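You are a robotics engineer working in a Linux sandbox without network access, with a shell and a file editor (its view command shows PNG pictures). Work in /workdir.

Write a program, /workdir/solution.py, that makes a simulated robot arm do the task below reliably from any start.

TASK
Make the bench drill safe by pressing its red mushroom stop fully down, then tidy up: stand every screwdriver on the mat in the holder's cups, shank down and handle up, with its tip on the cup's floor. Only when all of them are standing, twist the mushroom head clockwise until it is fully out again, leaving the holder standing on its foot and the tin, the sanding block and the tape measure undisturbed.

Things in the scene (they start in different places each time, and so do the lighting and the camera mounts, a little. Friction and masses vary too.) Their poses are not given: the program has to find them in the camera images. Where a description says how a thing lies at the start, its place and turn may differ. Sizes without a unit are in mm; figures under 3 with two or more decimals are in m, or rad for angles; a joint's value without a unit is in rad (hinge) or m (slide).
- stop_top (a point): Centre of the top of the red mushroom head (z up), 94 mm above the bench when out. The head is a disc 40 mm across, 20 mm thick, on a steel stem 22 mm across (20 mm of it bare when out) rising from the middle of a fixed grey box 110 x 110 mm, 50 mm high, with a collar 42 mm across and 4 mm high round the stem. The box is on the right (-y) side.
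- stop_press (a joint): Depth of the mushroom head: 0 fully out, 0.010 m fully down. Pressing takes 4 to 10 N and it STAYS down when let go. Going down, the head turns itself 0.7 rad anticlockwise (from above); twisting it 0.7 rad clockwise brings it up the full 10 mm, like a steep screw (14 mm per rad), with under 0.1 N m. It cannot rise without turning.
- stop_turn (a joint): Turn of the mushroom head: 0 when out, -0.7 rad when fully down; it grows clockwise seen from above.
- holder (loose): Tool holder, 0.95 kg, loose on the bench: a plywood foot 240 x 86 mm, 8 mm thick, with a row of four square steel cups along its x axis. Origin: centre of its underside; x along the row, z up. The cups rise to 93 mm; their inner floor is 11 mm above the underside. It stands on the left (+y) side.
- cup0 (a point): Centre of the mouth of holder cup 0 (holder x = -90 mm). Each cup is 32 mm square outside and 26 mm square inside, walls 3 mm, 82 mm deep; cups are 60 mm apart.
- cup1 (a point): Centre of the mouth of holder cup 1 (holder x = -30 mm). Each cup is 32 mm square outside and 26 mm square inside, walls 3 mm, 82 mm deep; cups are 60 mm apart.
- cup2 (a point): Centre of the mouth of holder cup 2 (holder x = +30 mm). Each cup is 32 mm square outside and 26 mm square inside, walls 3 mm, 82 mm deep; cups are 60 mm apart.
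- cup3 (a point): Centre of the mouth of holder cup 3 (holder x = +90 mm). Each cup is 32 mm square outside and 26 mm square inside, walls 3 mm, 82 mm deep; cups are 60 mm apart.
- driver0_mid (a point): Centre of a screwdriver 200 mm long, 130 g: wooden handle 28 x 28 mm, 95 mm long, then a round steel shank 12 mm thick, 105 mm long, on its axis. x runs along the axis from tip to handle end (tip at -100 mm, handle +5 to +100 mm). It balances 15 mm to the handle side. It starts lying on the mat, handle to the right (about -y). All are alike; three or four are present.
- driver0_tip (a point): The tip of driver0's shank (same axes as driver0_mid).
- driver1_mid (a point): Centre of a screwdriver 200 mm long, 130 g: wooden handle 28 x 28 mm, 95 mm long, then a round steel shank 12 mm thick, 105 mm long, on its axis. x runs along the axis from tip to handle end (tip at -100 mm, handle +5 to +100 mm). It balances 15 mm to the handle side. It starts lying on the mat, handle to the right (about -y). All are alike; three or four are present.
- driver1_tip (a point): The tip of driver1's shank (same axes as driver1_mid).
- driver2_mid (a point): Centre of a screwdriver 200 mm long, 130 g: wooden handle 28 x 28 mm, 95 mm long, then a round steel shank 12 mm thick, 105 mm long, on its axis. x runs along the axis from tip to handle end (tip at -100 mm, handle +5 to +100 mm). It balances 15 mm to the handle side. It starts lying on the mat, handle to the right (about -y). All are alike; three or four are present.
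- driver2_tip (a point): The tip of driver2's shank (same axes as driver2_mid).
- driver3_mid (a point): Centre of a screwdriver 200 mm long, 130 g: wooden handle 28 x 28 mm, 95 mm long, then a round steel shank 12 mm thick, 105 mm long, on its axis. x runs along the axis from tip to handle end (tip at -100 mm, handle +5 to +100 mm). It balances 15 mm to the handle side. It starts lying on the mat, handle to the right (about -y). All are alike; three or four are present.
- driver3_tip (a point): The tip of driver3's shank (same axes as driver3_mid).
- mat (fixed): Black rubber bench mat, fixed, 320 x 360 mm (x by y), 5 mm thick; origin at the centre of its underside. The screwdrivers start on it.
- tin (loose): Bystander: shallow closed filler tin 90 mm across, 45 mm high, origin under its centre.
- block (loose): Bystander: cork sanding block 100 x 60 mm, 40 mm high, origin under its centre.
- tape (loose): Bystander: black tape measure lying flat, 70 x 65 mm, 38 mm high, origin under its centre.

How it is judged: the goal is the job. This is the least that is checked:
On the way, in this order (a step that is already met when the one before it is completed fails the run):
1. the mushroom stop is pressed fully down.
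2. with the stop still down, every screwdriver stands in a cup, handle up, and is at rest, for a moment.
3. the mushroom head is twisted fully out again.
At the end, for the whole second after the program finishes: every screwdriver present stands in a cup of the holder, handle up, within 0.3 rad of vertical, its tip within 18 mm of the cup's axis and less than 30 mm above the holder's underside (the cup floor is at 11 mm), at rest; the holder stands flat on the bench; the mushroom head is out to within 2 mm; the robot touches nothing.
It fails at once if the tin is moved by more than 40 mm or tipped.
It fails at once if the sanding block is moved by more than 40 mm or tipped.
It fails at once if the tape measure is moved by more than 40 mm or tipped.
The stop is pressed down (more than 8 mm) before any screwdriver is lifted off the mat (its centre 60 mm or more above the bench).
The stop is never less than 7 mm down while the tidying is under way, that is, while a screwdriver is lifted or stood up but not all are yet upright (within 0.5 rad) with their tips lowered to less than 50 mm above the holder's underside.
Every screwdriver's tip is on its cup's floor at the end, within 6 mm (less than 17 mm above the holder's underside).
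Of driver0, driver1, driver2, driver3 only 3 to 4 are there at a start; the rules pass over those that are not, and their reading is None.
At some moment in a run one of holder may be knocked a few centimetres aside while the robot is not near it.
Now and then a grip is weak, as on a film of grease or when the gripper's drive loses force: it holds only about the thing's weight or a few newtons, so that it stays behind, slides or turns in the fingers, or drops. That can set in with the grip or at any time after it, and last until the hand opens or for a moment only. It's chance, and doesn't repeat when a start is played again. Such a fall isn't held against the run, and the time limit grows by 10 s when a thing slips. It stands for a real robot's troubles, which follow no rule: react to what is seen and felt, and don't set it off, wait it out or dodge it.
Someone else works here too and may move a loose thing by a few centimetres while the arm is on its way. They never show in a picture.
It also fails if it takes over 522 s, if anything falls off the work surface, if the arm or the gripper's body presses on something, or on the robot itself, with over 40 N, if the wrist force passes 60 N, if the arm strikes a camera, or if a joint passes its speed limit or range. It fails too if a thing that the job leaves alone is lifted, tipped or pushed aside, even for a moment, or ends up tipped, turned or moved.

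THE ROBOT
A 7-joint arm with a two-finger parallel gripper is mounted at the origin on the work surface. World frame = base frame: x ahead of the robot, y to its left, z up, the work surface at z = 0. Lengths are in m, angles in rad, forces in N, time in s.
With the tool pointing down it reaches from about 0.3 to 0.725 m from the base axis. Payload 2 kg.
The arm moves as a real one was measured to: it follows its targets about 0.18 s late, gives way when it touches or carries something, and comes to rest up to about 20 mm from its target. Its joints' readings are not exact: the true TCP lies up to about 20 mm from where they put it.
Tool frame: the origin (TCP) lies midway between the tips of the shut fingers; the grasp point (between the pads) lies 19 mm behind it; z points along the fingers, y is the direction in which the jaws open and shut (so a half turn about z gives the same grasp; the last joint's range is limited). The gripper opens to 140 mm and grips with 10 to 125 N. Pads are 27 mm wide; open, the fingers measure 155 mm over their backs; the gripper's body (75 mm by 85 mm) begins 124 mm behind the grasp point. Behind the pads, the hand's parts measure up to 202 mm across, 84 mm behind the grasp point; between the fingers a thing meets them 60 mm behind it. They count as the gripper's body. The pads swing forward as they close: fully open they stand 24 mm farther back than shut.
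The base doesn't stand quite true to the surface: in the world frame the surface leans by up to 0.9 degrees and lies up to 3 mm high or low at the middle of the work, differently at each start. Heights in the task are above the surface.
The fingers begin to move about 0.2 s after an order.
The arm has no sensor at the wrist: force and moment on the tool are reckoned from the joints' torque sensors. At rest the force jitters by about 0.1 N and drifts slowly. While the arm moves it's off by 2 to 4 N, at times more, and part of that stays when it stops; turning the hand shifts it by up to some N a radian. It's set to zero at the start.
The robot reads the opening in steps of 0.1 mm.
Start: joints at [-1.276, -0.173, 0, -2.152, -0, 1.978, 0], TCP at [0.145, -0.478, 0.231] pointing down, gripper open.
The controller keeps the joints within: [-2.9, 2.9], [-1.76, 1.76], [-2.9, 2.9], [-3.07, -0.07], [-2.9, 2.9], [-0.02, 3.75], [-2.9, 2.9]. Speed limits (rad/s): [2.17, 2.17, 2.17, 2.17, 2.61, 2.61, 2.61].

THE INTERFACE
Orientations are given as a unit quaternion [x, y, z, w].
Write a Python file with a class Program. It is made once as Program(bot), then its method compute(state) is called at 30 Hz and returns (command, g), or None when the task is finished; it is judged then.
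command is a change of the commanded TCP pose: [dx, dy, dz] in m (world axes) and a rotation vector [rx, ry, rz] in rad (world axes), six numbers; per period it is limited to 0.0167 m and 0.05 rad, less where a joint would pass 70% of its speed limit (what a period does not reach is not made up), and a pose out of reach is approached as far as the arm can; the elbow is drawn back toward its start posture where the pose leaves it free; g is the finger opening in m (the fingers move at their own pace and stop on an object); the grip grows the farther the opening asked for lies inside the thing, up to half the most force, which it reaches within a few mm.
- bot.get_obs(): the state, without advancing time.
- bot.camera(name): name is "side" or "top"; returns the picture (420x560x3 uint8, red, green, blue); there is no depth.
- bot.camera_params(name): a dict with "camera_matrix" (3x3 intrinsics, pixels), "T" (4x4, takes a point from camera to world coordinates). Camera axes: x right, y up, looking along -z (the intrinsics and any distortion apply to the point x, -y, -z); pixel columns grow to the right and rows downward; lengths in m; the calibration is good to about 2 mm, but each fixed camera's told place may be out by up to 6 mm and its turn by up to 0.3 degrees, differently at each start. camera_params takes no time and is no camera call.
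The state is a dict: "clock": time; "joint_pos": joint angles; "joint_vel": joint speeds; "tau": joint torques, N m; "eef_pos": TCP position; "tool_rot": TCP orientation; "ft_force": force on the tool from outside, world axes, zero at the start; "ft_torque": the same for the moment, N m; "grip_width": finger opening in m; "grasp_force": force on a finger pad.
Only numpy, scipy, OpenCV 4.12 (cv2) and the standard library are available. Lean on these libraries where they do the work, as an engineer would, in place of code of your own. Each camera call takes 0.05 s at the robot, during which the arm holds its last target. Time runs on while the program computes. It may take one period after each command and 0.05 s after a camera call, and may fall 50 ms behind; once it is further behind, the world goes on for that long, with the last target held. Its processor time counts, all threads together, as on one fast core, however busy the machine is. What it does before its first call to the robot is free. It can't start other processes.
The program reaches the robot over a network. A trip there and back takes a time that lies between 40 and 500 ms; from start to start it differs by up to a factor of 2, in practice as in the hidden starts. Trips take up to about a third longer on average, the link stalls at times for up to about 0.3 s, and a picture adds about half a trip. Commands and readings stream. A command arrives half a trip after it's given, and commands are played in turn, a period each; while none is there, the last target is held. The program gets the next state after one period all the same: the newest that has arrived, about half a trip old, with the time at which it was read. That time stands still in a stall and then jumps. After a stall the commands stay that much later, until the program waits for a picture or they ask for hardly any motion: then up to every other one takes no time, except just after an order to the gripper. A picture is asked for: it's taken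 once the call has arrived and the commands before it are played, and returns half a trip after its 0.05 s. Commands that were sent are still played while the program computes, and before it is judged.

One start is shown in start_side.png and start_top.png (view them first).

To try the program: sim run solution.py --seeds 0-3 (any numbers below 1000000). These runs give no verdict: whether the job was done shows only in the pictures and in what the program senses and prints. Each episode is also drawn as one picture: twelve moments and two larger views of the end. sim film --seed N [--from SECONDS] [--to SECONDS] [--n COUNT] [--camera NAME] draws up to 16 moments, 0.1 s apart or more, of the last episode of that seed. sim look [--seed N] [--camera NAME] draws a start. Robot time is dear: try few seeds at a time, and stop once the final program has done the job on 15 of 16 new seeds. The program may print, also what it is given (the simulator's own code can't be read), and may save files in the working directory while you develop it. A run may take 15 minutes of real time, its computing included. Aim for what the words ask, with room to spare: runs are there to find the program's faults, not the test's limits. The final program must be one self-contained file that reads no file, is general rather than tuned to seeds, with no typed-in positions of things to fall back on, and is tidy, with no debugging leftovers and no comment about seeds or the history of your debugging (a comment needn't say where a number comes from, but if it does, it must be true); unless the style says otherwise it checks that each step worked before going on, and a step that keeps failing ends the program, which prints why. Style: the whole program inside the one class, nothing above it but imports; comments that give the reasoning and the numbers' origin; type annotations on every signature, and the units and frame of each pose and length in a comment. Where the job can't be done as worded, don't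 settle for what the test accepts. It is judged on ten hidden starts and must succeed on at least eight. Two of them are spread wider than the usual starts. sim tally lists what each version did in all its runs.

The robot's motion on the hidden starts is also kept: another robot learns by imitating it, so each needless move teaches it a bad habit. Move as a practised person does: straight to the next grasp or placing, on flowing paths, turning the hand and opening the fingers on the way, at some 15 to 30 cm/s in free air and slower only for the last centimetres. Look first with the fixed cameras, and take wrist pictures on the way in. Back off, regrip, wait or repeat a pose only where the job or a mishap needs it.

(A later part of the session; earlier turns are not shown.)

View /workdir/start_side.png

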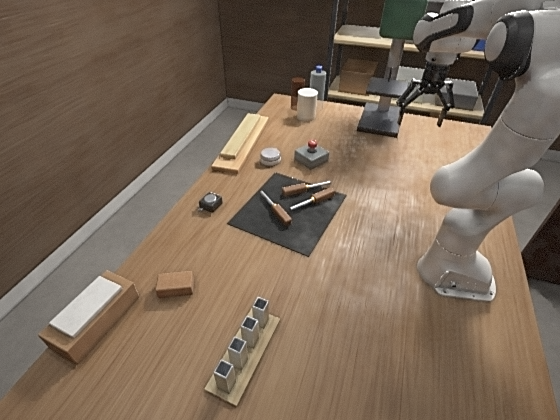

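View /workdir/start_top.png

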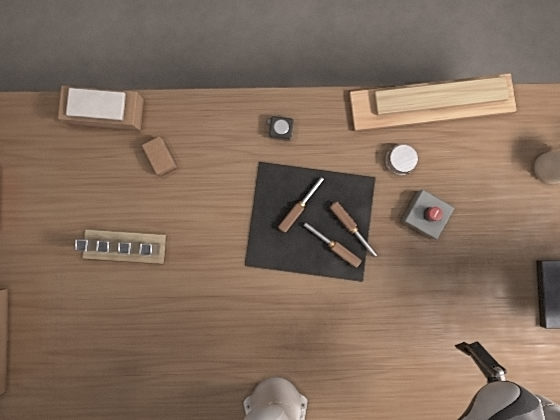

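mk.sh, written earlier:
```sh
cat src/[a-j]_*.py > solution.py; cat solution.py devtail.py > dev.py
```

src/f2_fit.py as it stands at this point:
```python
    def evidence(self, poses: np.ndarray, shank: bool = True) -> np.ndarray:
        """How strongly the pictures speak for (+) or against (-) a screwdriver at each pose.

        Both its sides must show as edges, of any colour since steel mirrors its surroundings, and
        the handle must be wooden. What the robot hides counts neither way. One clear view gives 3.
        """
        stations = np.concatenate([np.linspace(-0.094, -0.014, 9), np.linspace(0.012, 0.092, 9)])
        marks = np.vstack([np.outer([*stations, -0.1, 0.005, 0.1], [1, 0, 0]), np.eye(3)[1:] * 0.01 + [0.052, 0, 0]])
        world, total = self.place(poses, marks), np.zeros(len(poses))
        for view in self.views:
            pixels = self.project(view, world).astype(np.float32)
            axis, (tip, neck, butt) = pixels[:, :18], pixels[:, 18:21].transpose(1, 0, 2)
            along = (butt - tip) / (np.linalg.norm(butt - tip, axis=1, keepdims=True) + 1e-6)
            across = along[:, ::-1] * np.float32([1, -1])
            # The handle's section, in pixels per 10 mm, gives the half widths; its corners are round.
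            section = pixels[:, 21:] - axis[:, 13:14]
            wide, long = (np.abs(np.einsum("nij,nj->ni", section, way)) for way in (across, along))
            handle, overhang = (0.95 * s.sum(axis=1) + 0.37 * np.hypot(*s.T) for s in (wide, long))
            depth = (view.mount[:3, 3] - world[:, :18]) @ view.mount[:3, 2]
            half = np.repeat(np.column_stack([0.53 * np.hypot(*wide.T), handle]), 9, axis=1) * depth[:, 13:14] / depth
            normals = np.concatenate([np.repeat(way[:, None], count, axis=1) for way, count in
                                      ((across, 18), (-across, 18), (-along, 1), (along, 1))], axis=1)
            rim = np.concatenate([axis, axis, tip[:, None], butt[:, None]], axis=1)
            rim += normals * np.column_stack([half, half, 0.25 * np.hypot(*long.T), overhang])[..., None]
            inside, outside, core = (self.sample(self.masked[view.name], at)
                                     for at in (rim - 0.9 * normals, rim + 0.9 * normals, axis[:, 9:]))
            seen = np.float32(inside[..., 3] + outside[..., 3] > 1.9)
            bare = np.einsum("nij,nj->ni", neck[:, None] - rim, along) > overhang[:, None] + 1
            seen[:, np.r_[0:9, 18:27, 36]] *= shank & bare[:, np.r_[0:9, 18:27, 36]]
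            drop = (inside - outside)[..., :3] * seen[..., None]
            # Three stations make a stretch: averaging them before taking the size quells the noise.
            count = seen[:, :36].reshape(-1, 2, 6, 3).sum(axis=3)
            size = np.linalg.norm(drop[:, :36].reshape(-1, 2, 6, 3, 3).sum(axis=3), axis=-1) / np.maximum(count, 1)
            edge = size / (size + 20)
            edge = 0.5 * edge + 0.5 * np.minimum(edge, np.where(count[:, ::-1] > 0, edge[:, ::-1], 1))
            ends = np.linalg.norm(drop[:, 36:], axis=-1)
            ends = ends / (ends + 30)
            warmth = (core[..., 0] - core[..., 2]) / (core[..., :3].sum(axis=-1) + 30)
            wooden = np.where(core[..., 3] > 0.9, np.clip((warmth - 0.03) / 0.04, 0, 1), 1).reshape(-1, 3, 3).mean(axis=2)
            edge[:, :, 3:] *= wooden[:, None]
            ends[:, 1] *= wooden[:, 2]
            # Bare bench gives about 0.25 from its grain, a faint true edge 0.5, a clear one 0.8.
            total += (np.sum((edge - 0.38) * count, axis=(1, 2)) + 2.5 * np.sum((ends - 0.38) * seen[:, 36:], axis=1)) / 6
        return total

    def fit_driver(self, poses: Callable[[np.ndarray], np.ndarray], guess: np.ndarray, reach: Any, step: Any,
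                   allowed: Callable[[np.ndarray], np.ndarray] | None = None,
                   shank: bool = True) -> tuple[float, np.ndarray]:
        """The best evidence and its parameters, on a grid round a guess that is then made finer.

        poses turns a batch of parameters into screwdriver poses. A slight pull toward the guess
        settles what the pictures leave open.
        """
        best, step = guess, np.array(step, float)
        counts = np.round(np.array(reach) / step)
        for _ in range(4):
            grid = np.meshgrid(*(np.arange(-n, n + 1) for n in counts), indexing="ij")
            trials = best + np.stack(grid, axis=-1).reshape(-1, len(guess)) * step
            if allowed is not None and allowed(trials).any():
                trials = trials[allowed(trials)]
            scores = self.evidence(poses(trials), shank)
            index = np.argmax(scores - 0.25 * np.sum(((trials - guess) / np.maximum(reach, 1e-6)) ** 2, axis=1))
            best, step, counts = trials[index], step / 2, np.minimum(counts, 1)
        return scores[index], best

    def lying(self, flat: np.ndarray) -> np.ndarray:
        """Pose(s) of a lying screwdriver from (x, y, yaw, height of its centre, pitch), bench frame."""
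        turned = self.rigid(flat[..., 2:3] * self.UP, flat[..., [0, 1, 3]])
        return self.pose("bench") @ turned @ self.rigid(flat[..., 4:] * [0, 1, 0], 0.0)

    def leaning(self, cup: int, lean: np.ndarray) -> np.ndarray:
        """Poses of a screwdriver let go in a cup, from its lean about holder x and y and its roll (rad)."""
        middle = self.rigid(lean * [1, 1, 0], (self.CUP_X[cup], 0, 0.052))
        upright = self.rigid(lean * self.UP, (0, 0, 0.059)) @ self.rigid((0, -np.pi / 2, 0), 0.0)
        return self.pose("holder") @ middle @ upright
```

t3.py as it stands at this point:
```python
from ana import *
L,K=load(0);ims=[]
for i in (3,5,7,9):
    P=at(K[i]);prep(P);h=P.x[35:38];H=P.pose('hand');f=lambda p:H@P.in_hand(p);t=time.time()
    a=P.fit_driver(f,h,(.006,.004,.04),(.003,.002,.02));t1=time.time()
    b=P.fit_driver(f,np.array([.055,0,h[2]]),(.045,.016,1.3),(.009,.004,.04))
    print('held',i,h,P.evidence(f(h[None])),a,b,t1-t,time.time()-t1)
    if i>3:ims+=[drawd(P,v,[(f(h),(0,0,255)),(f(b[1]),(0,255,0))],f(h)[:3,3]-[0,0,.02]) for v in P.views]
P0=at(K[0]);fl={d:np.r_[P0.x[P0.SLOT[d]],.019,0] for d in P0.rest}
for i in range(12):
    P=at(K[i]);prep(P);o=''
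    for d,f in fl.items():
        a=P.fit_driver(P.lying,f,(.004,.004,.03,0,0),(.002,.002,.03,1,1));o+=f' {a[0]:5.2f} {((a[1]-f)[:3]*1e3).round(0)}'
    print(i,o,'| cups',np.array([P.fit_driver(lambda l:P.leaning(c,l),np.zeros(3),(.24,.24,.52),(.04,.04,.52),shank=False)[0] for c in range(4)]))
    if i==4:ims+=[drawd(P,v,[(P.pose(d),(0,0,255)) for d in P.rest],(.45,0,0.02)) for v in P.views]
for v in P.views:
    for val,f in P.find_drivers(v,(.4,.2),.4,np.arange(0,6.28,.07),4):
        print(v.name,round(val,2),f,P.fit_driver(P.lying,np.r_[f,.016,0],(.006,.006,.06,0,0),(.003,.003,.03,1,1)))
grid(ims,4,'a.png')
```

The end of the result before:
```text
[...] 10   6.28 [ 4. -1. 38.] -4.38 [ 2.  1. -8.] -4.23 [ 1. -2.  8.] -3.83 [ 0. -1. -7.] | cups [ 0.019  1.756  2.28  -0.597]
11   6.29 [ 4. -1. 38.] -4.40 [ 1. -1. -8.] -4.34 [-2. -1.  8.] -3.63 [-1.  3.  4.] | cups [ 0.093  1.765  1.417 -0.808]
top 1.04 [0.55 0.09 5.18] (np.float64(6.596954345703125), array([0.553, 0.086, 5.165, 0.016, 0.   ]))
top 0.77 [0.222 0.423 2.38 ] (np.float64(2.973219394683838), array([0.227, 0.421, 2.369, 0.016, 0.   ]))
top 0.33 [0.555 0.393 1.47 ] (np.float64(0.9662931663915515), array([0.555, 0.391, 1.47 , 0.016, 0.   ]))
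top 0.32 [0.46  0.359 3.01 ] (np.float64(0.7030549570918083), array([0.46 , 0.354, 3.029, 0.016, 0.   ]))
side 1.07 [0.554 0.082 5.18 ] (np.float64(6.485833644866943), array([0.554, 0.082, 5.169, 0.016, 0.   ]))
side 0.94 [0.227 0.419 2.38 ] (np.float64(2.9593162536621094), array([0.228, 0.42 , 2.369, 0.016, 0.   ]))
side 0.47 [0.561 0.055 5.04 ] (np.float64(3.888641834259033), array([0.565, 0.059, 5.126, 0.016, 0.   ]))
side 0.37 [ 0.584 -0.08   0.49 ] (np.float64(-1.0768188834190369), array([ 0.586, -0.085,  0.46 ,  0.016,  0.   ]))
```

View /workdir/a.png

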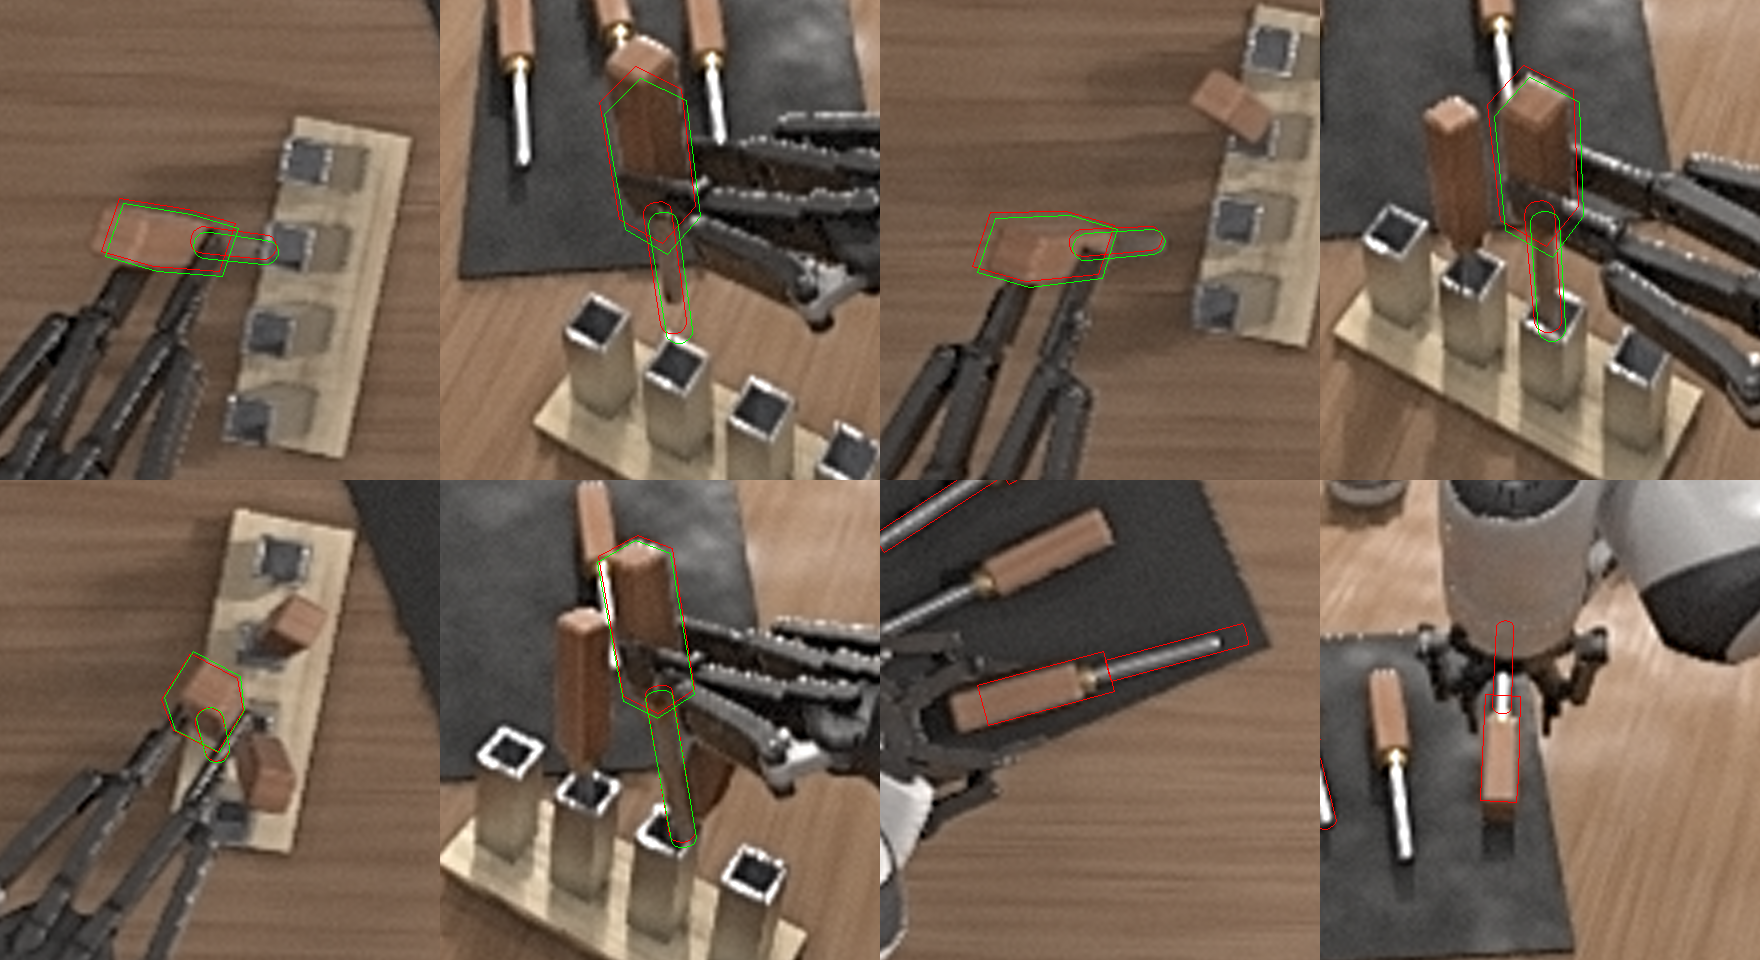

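```bash
cd /workdir; python3 - <<'E'
s=open('src/f2_fit.py').read()
s='''    def driver_rim(self, view: View, poses: np.ndarray) -> tuple[np.ndarray, ...]:
        """Pixels on screwdrivers' outlines, their normals, whether each is bare, and the handles' axes.

        In order: 9 along the shank and 9 along the handle on one side, the same on the other side,
        the tip, and 3 round the handle's end.
        """
        stations = np.concatenate([np.linspace(-0.094, -0.014, 9), np.linspace(0.012, 0.094, 9)])
        marks = np.vstack([np.outer([*stations, -0.1, 0.005, 0.0995], [1, 0, 0]), np.eye(3)[1:] * 0.01 + [0.094, 0, 0]])
        world = self.place(poses, marks)
        pixels = self.project(view, world).astype(np.float32)
        axis, tip, neck, butt = pixels[:, :18], pixels[:, 18:19], pixels[:, 19:20], pixels[:, 20:21]
        along = (butt - tip) / (np.linalg.norm(butt - tip, axis=2, keepdims=True) + 1e-6)
        across = along[..., ::-1] * np.float32([1, -1])
        # How far the handle's section reaches in five directions: a square with rounded corners.
        ways = np.concatenate([across, along, 0.77 * along + 0.64 * across, 0.77 * along - 0.64 * across], axis=1)
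        section = pixels[:, 21:] - axis[:, 17:]  # pixels per 10 mm along its two sides
        share = ways @ section.transpose(0, 2, 1)
        size = np.linalg.norm(share, axis=2, keepdims=True) + 1e-6
        corners = (0.95 * np.tanh(5 * share / size) + 0.37 * share / size) @ section
        reach = np.sum(corners * ways, axis=2, keepdims=True)
        depth = np.float32((view.mount[:3, 3] - world[:, :18]) @ view.mount[:3, 2:3])
        half = np.concatenate([0.53 * size[:, :1], reach[:, :1]], axis=1).repeat(9, axis=1) * depth[:, 17:] / depth
        rim = np.concatenate([axis + half * across, axis - half * across, tip - 0.25 * size[:, 1:2] * along,
                              butt + corners[:, 1:]], axis=1)
        normals = np.concatenate([across.repeat(18, axis=1), -across.repeat(18, axis=1), -along, ways[:, 1:]], axis=1)
        bare = np.sum((neck - rim) * along, axis=2) > reach[:, 1] + 1  # not in front of or behind the handle
        bare[:, np.r_[9:18, 27:36, 37:40]] = True
        return rim, normals, bare, axis[:, 9:]

    def evidence(self, poses: np.ndarray, new: bool = False, shank: bool = True) -> np.ndarray:
        """How strongly the pictures speak for (+) or against (-) a screwdriver at each pose.

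        Both its sides must show as edges, of any colour since steel mirrors its surroundings, and
        the handle must be wooden. What the robot hides counts neither way. With new, edges that
        were there in the first pictures do not count. One clear view on the mat gives about 3.5.
        """
        total = np.zeros(len(poses))
        for view in self.views:
            rim, normals, bare, axis = self.driver_rim(view, poses)
            within, without = rim - 0.9 * normals, rim + 0.9 * normals
            inside, outside, core = (self.sample(self.masked[view.name], at) for at in (within, without, axis))
            seen = np.float32(bare & (inside[..., 3] + outside[..., 3] > 1.9))
            seen[:, np.r_[0:9, 18:27, 36]] *= shank
            drops = [(inside - outside)[..., :3]]
            if new:
                first = self.first[view.name]
                drops.append(drops[0] - self.sample(first, within) + self.sample(first, without))
            # Three points make a stretch: averaging them before taking the size quells the noise.
            stretches = np.float32(np.r_[np.arange(37) // 3, 13, 13, 13] == np.arange(14)[:, None])
            count = seen @ stretches.T
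            size = np.min([np.linalg.norm(stretches @ (d * seen[..., None]), axis=2) for d in drops], axis=0)
            edge = size / (size + 20 * np.maximum(count, 1))
            opposite = np.r_[6:12, 0:6, 12, 13]
            edge = (edge + np.minimum(edge, np.where(count > 0, edge, 1)[:, opposite])) / 2
            warmth = (core[..., 0] - core[..., 2]) / (core[..., :3].sum(axis=2) + 30)
            wooden = np.where(core[..., 3] > 0.9, np.clip((warmth - 0.03) / 0.04, 0, 1), 1)
            edge[:, [3, 4, 5, 9, 10, 11, 13]] *= wooden.reshape(-1, 3, 3).mean(axis=2)[:, [0, 1, 2, 0, 1, 2, 2]]
            # Bare bench gives about 0.25 from its grain, a faint true edge 0.5, a clear one 0.8.
            total += (edge - 0.36) * count @ np.r_[np.ones(12), 2.5, 1.5] / 6
        return total

'''+s[s.index("    def fit_driver"):]
s=s.replace('''                   shank: bool = True) -> tuple[float''','''                   **how: bool) -> tuple[float''').replace("poses(trials), shank)","poses(trials), **how)").replace("in five directions","in four directions")
open('src/f2_fit.py','w').write(s)
s=open('t3.py').read()
s=s.replace("prep(P)","prep(P);P.first={v[0]:np.float32(v[1]) for v in K[0]['views']}").replace(".002,.02))",".002,.02),new=True)").replace(".004,.04))\n",".004,.04),new=True)\n").replace("shank=False","new=True,shank=False").replace("f(h[None]))","f(h[None]),new=True)")
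open('t3.py','w').write(s)
E
sh mk.sh; python3 t3.py
```

View /workdir/a.png

```text
held 3 [ 0.038 -0.014  0.753] [-3.068] (np.float64(-2.7267650353411836), array([ 0.038, -0.012,  0.77 ])) (np.float64(-1.1583228235443435), array([0.009, 0.004, 1.398])) 0.02302074432373047 0.3212089538574219
held 5 [0.04  0.009 2.697] [-0.054] (np.float64(1.3352056853473186), array([0.042, 0.008, 2.712])) (np.float64(1.9794977804025014), array([0.02 , 0.007, 2.702])) 0.016065120697021484 0.22860074043273926
held 7 [0.034 0.011 2.994] [0.533] (np.float64(1.851220317184925), array([0.041, 0.008, 2.994])) (np.float64(1.0207949504256248), array([0.063, 0.008, 2.999])) 0.01762557029724121 0.3556981086730957
held 9 [0.034 0.011 2.992] [0.827] (np.float64(1.6350451037287712), array([0.037, 0.012, 2.997])) (np.float64(1.5972296545902889), array([0.065, 0.015, 3.032])) 0.020154237747192383 1.5917837619781494
0   7.31 [ 1. -2. -4.]  7.43 [0. 0. 0.]  7.38 [ 0. -0.  0.]  6.87 [ 0. -1.  0.] | cups [-2.7 -2.7 -2.7 -2.7]
1   7.16 [ 1. -0.  0.]  7.47 [1. 0. 0.]  7.42 [ 2. -1. -4.]  6.89 [ 1. -1.  0.] | cups [-2.014 -1.831 -1.632 -1.385]
2   6.65 [ 2. -1.  0.]  7.37 [ 1. -1.  0.]  7.19 [ 2. -2.  4.]  6.64 [ 2. -1.  0.] | cups [-1.464 -1.403 -1.598 -1.731]
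3   4.09 [ 4. -3. 34.]  7.40 [ 1. -1.  0.]  5.27 [ 0. -1. -4.]  4.37 [ 0. -2.  0.] | cups [-1.361 -1.084 -0.723 -1.009]
4   6.24 [ 5. -3. 34.]  7.40 [ 1. -1.  0.]  7.34 [ 1. -2.  0.]  5.44 [ 1. -1.  4.] | cups [-2.117 -1.    -0.395 -0.864]
5   6.17 [ 3. -1. 37.]  7.42 [ 1. -1.  0.]  5.25 [  2.  -2. -11.] -3.30 [-1.  3.  0.] | cups [-1.183 -0.774 -0.959 -0.725]
6   3.24 [ 3. -2. 30.]  4.15 [ 1. -0.  4.]  3.62 [ 1. -2.  0.] -2.17 [-1.  2.  4.] | cups [-0.483  1.926 -1.304 -1.814]
7   6.18 [ 3. -1. 37.]  7.42 [ 1. -1.  0.] -4.23 [0. 2. 4.] -3.83 [-0. -1.  0.] | cups [0.044 1.612 0.346 0.066]
8   4.92 [ 5. -3. 38.]  3.84 [ 1. -1.  4.] -1.96 [1. 4. 7.] -2.19 [-3.  3. -8.] | cups [ 0.065  1.14   1.728 -0.07 ]
9   6.52 [ 4. -4. 49.] -4.40 [-0.  1.  0.] -4.31 [-0.  2. -8.] -3.33 [0. 3. 0.] | cups [0.11  0.287 1.59  0.493]
10   6.87 [ 4. -1. 37.] -4.31 [ 2.  1. -8.] -4.14 [ 1. -2.  8.] -3.74 [ 0. -1. -4.] | cups [ 0.435  2.083  1.953 -0.017]
11   6.88 [ 4. -1. 37.] -4.36 [ 1. -1.  8.] -4.27 [-2. -1.  4.] -3.54 [-1.  3.  4.] | cups [ 0.396  2.101  1.333 -0.624]
top 1.04 [0.55 0.09 5.18] (np.float64(7.096546674768129), array([0.551, 0.088, 5.169, 0.016, 0.   ]))
top 0.77 [0.222 0.423 2.38 ] (np.float64(3.4507749378681183), array([0.227, 0.421, 2.369, 0.016, 0.   ]))
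top 0.33 [0.555 0.393 1.47 ] (np.float64(1.2252836227416992), array([0.555, 0.39 , 1.474, 0.016, 0.   ]))
top 0.32 [0.46  0.359 3.01 ] (np.float64(1.7290304377675056), array([0.46 , 0.353, 3.051, 0.016, 0.   ]))
side 1.07 [0.554 0.082 5.18 ] (np.float64(6.885732243458429), array([0.554, 0.082, 5.165, 0.016, 0.   ]))
side 0.94 [0.227 0.419 2.38 ] (np.float64(3.47883394608895), array([0.228, 0.419, 2.365, 0.016, 0.   ]))
side 0.47 [0.561 0.055 5.04 ] (np.float64(4.092908963561058), array([0.565, 0.058, 5.126, 0.016, 0.   ]))
side 0.37 [ 0.584 -0.08   0.49 ] (np.float64(-0.7589138597249985), array([ 0.591, -0.079,  0.486,  0.016,  0.   ]))
```

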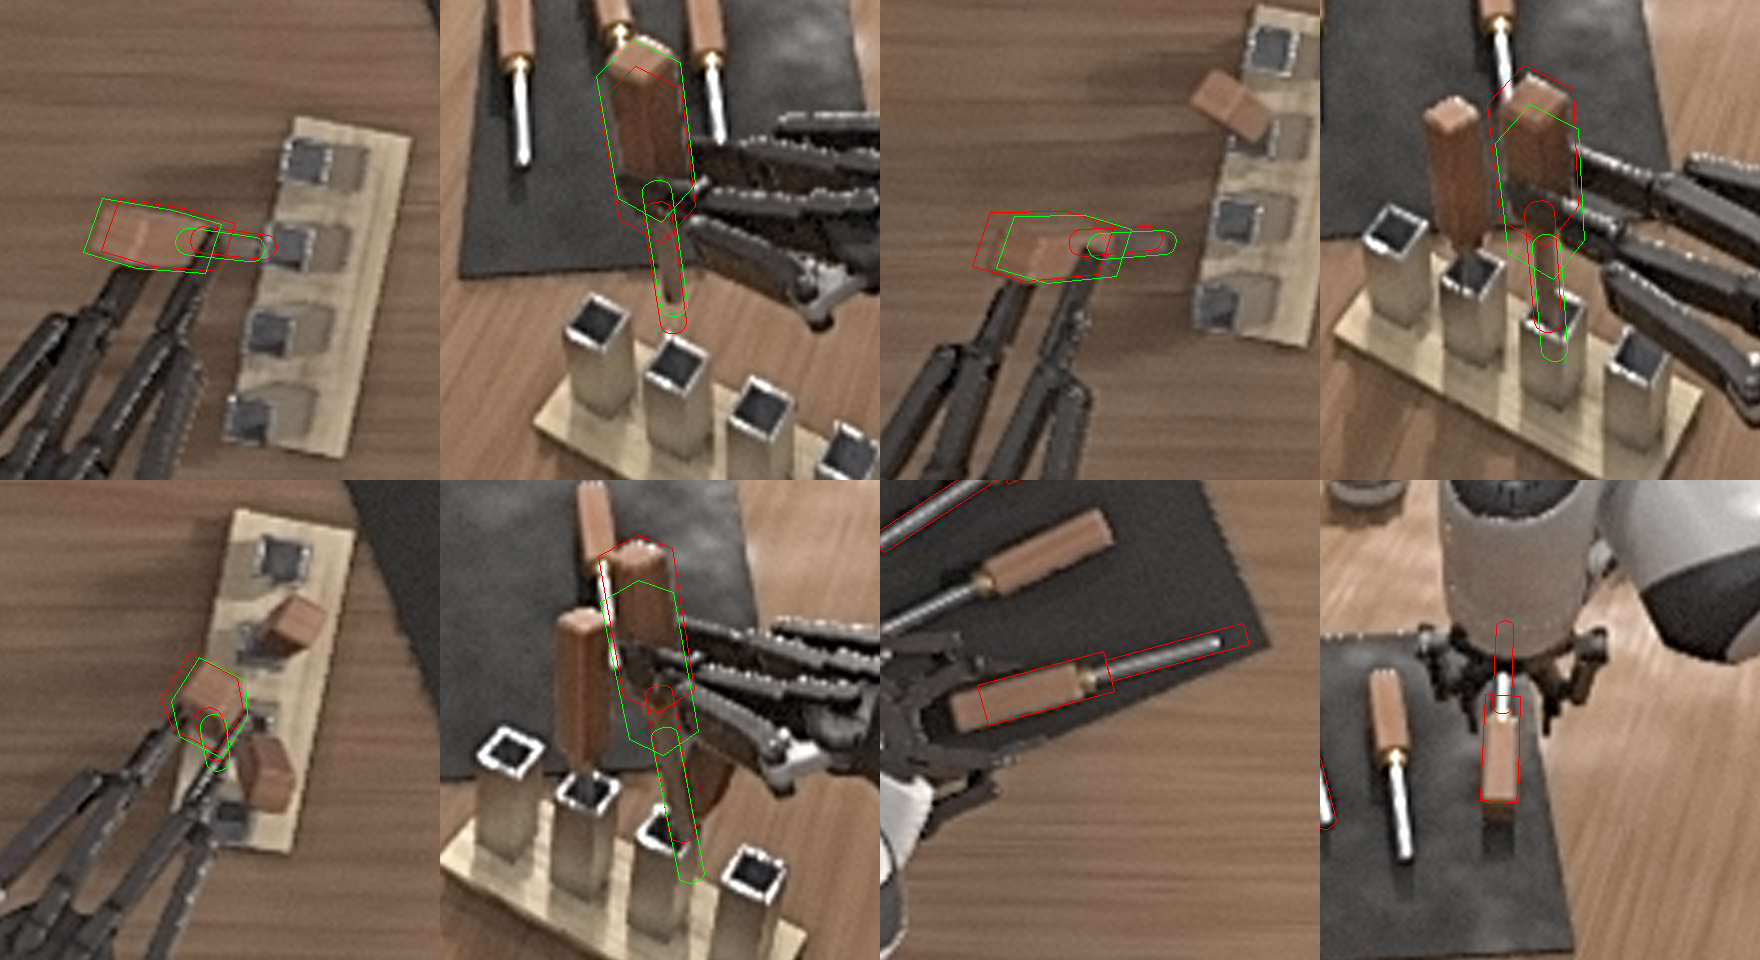

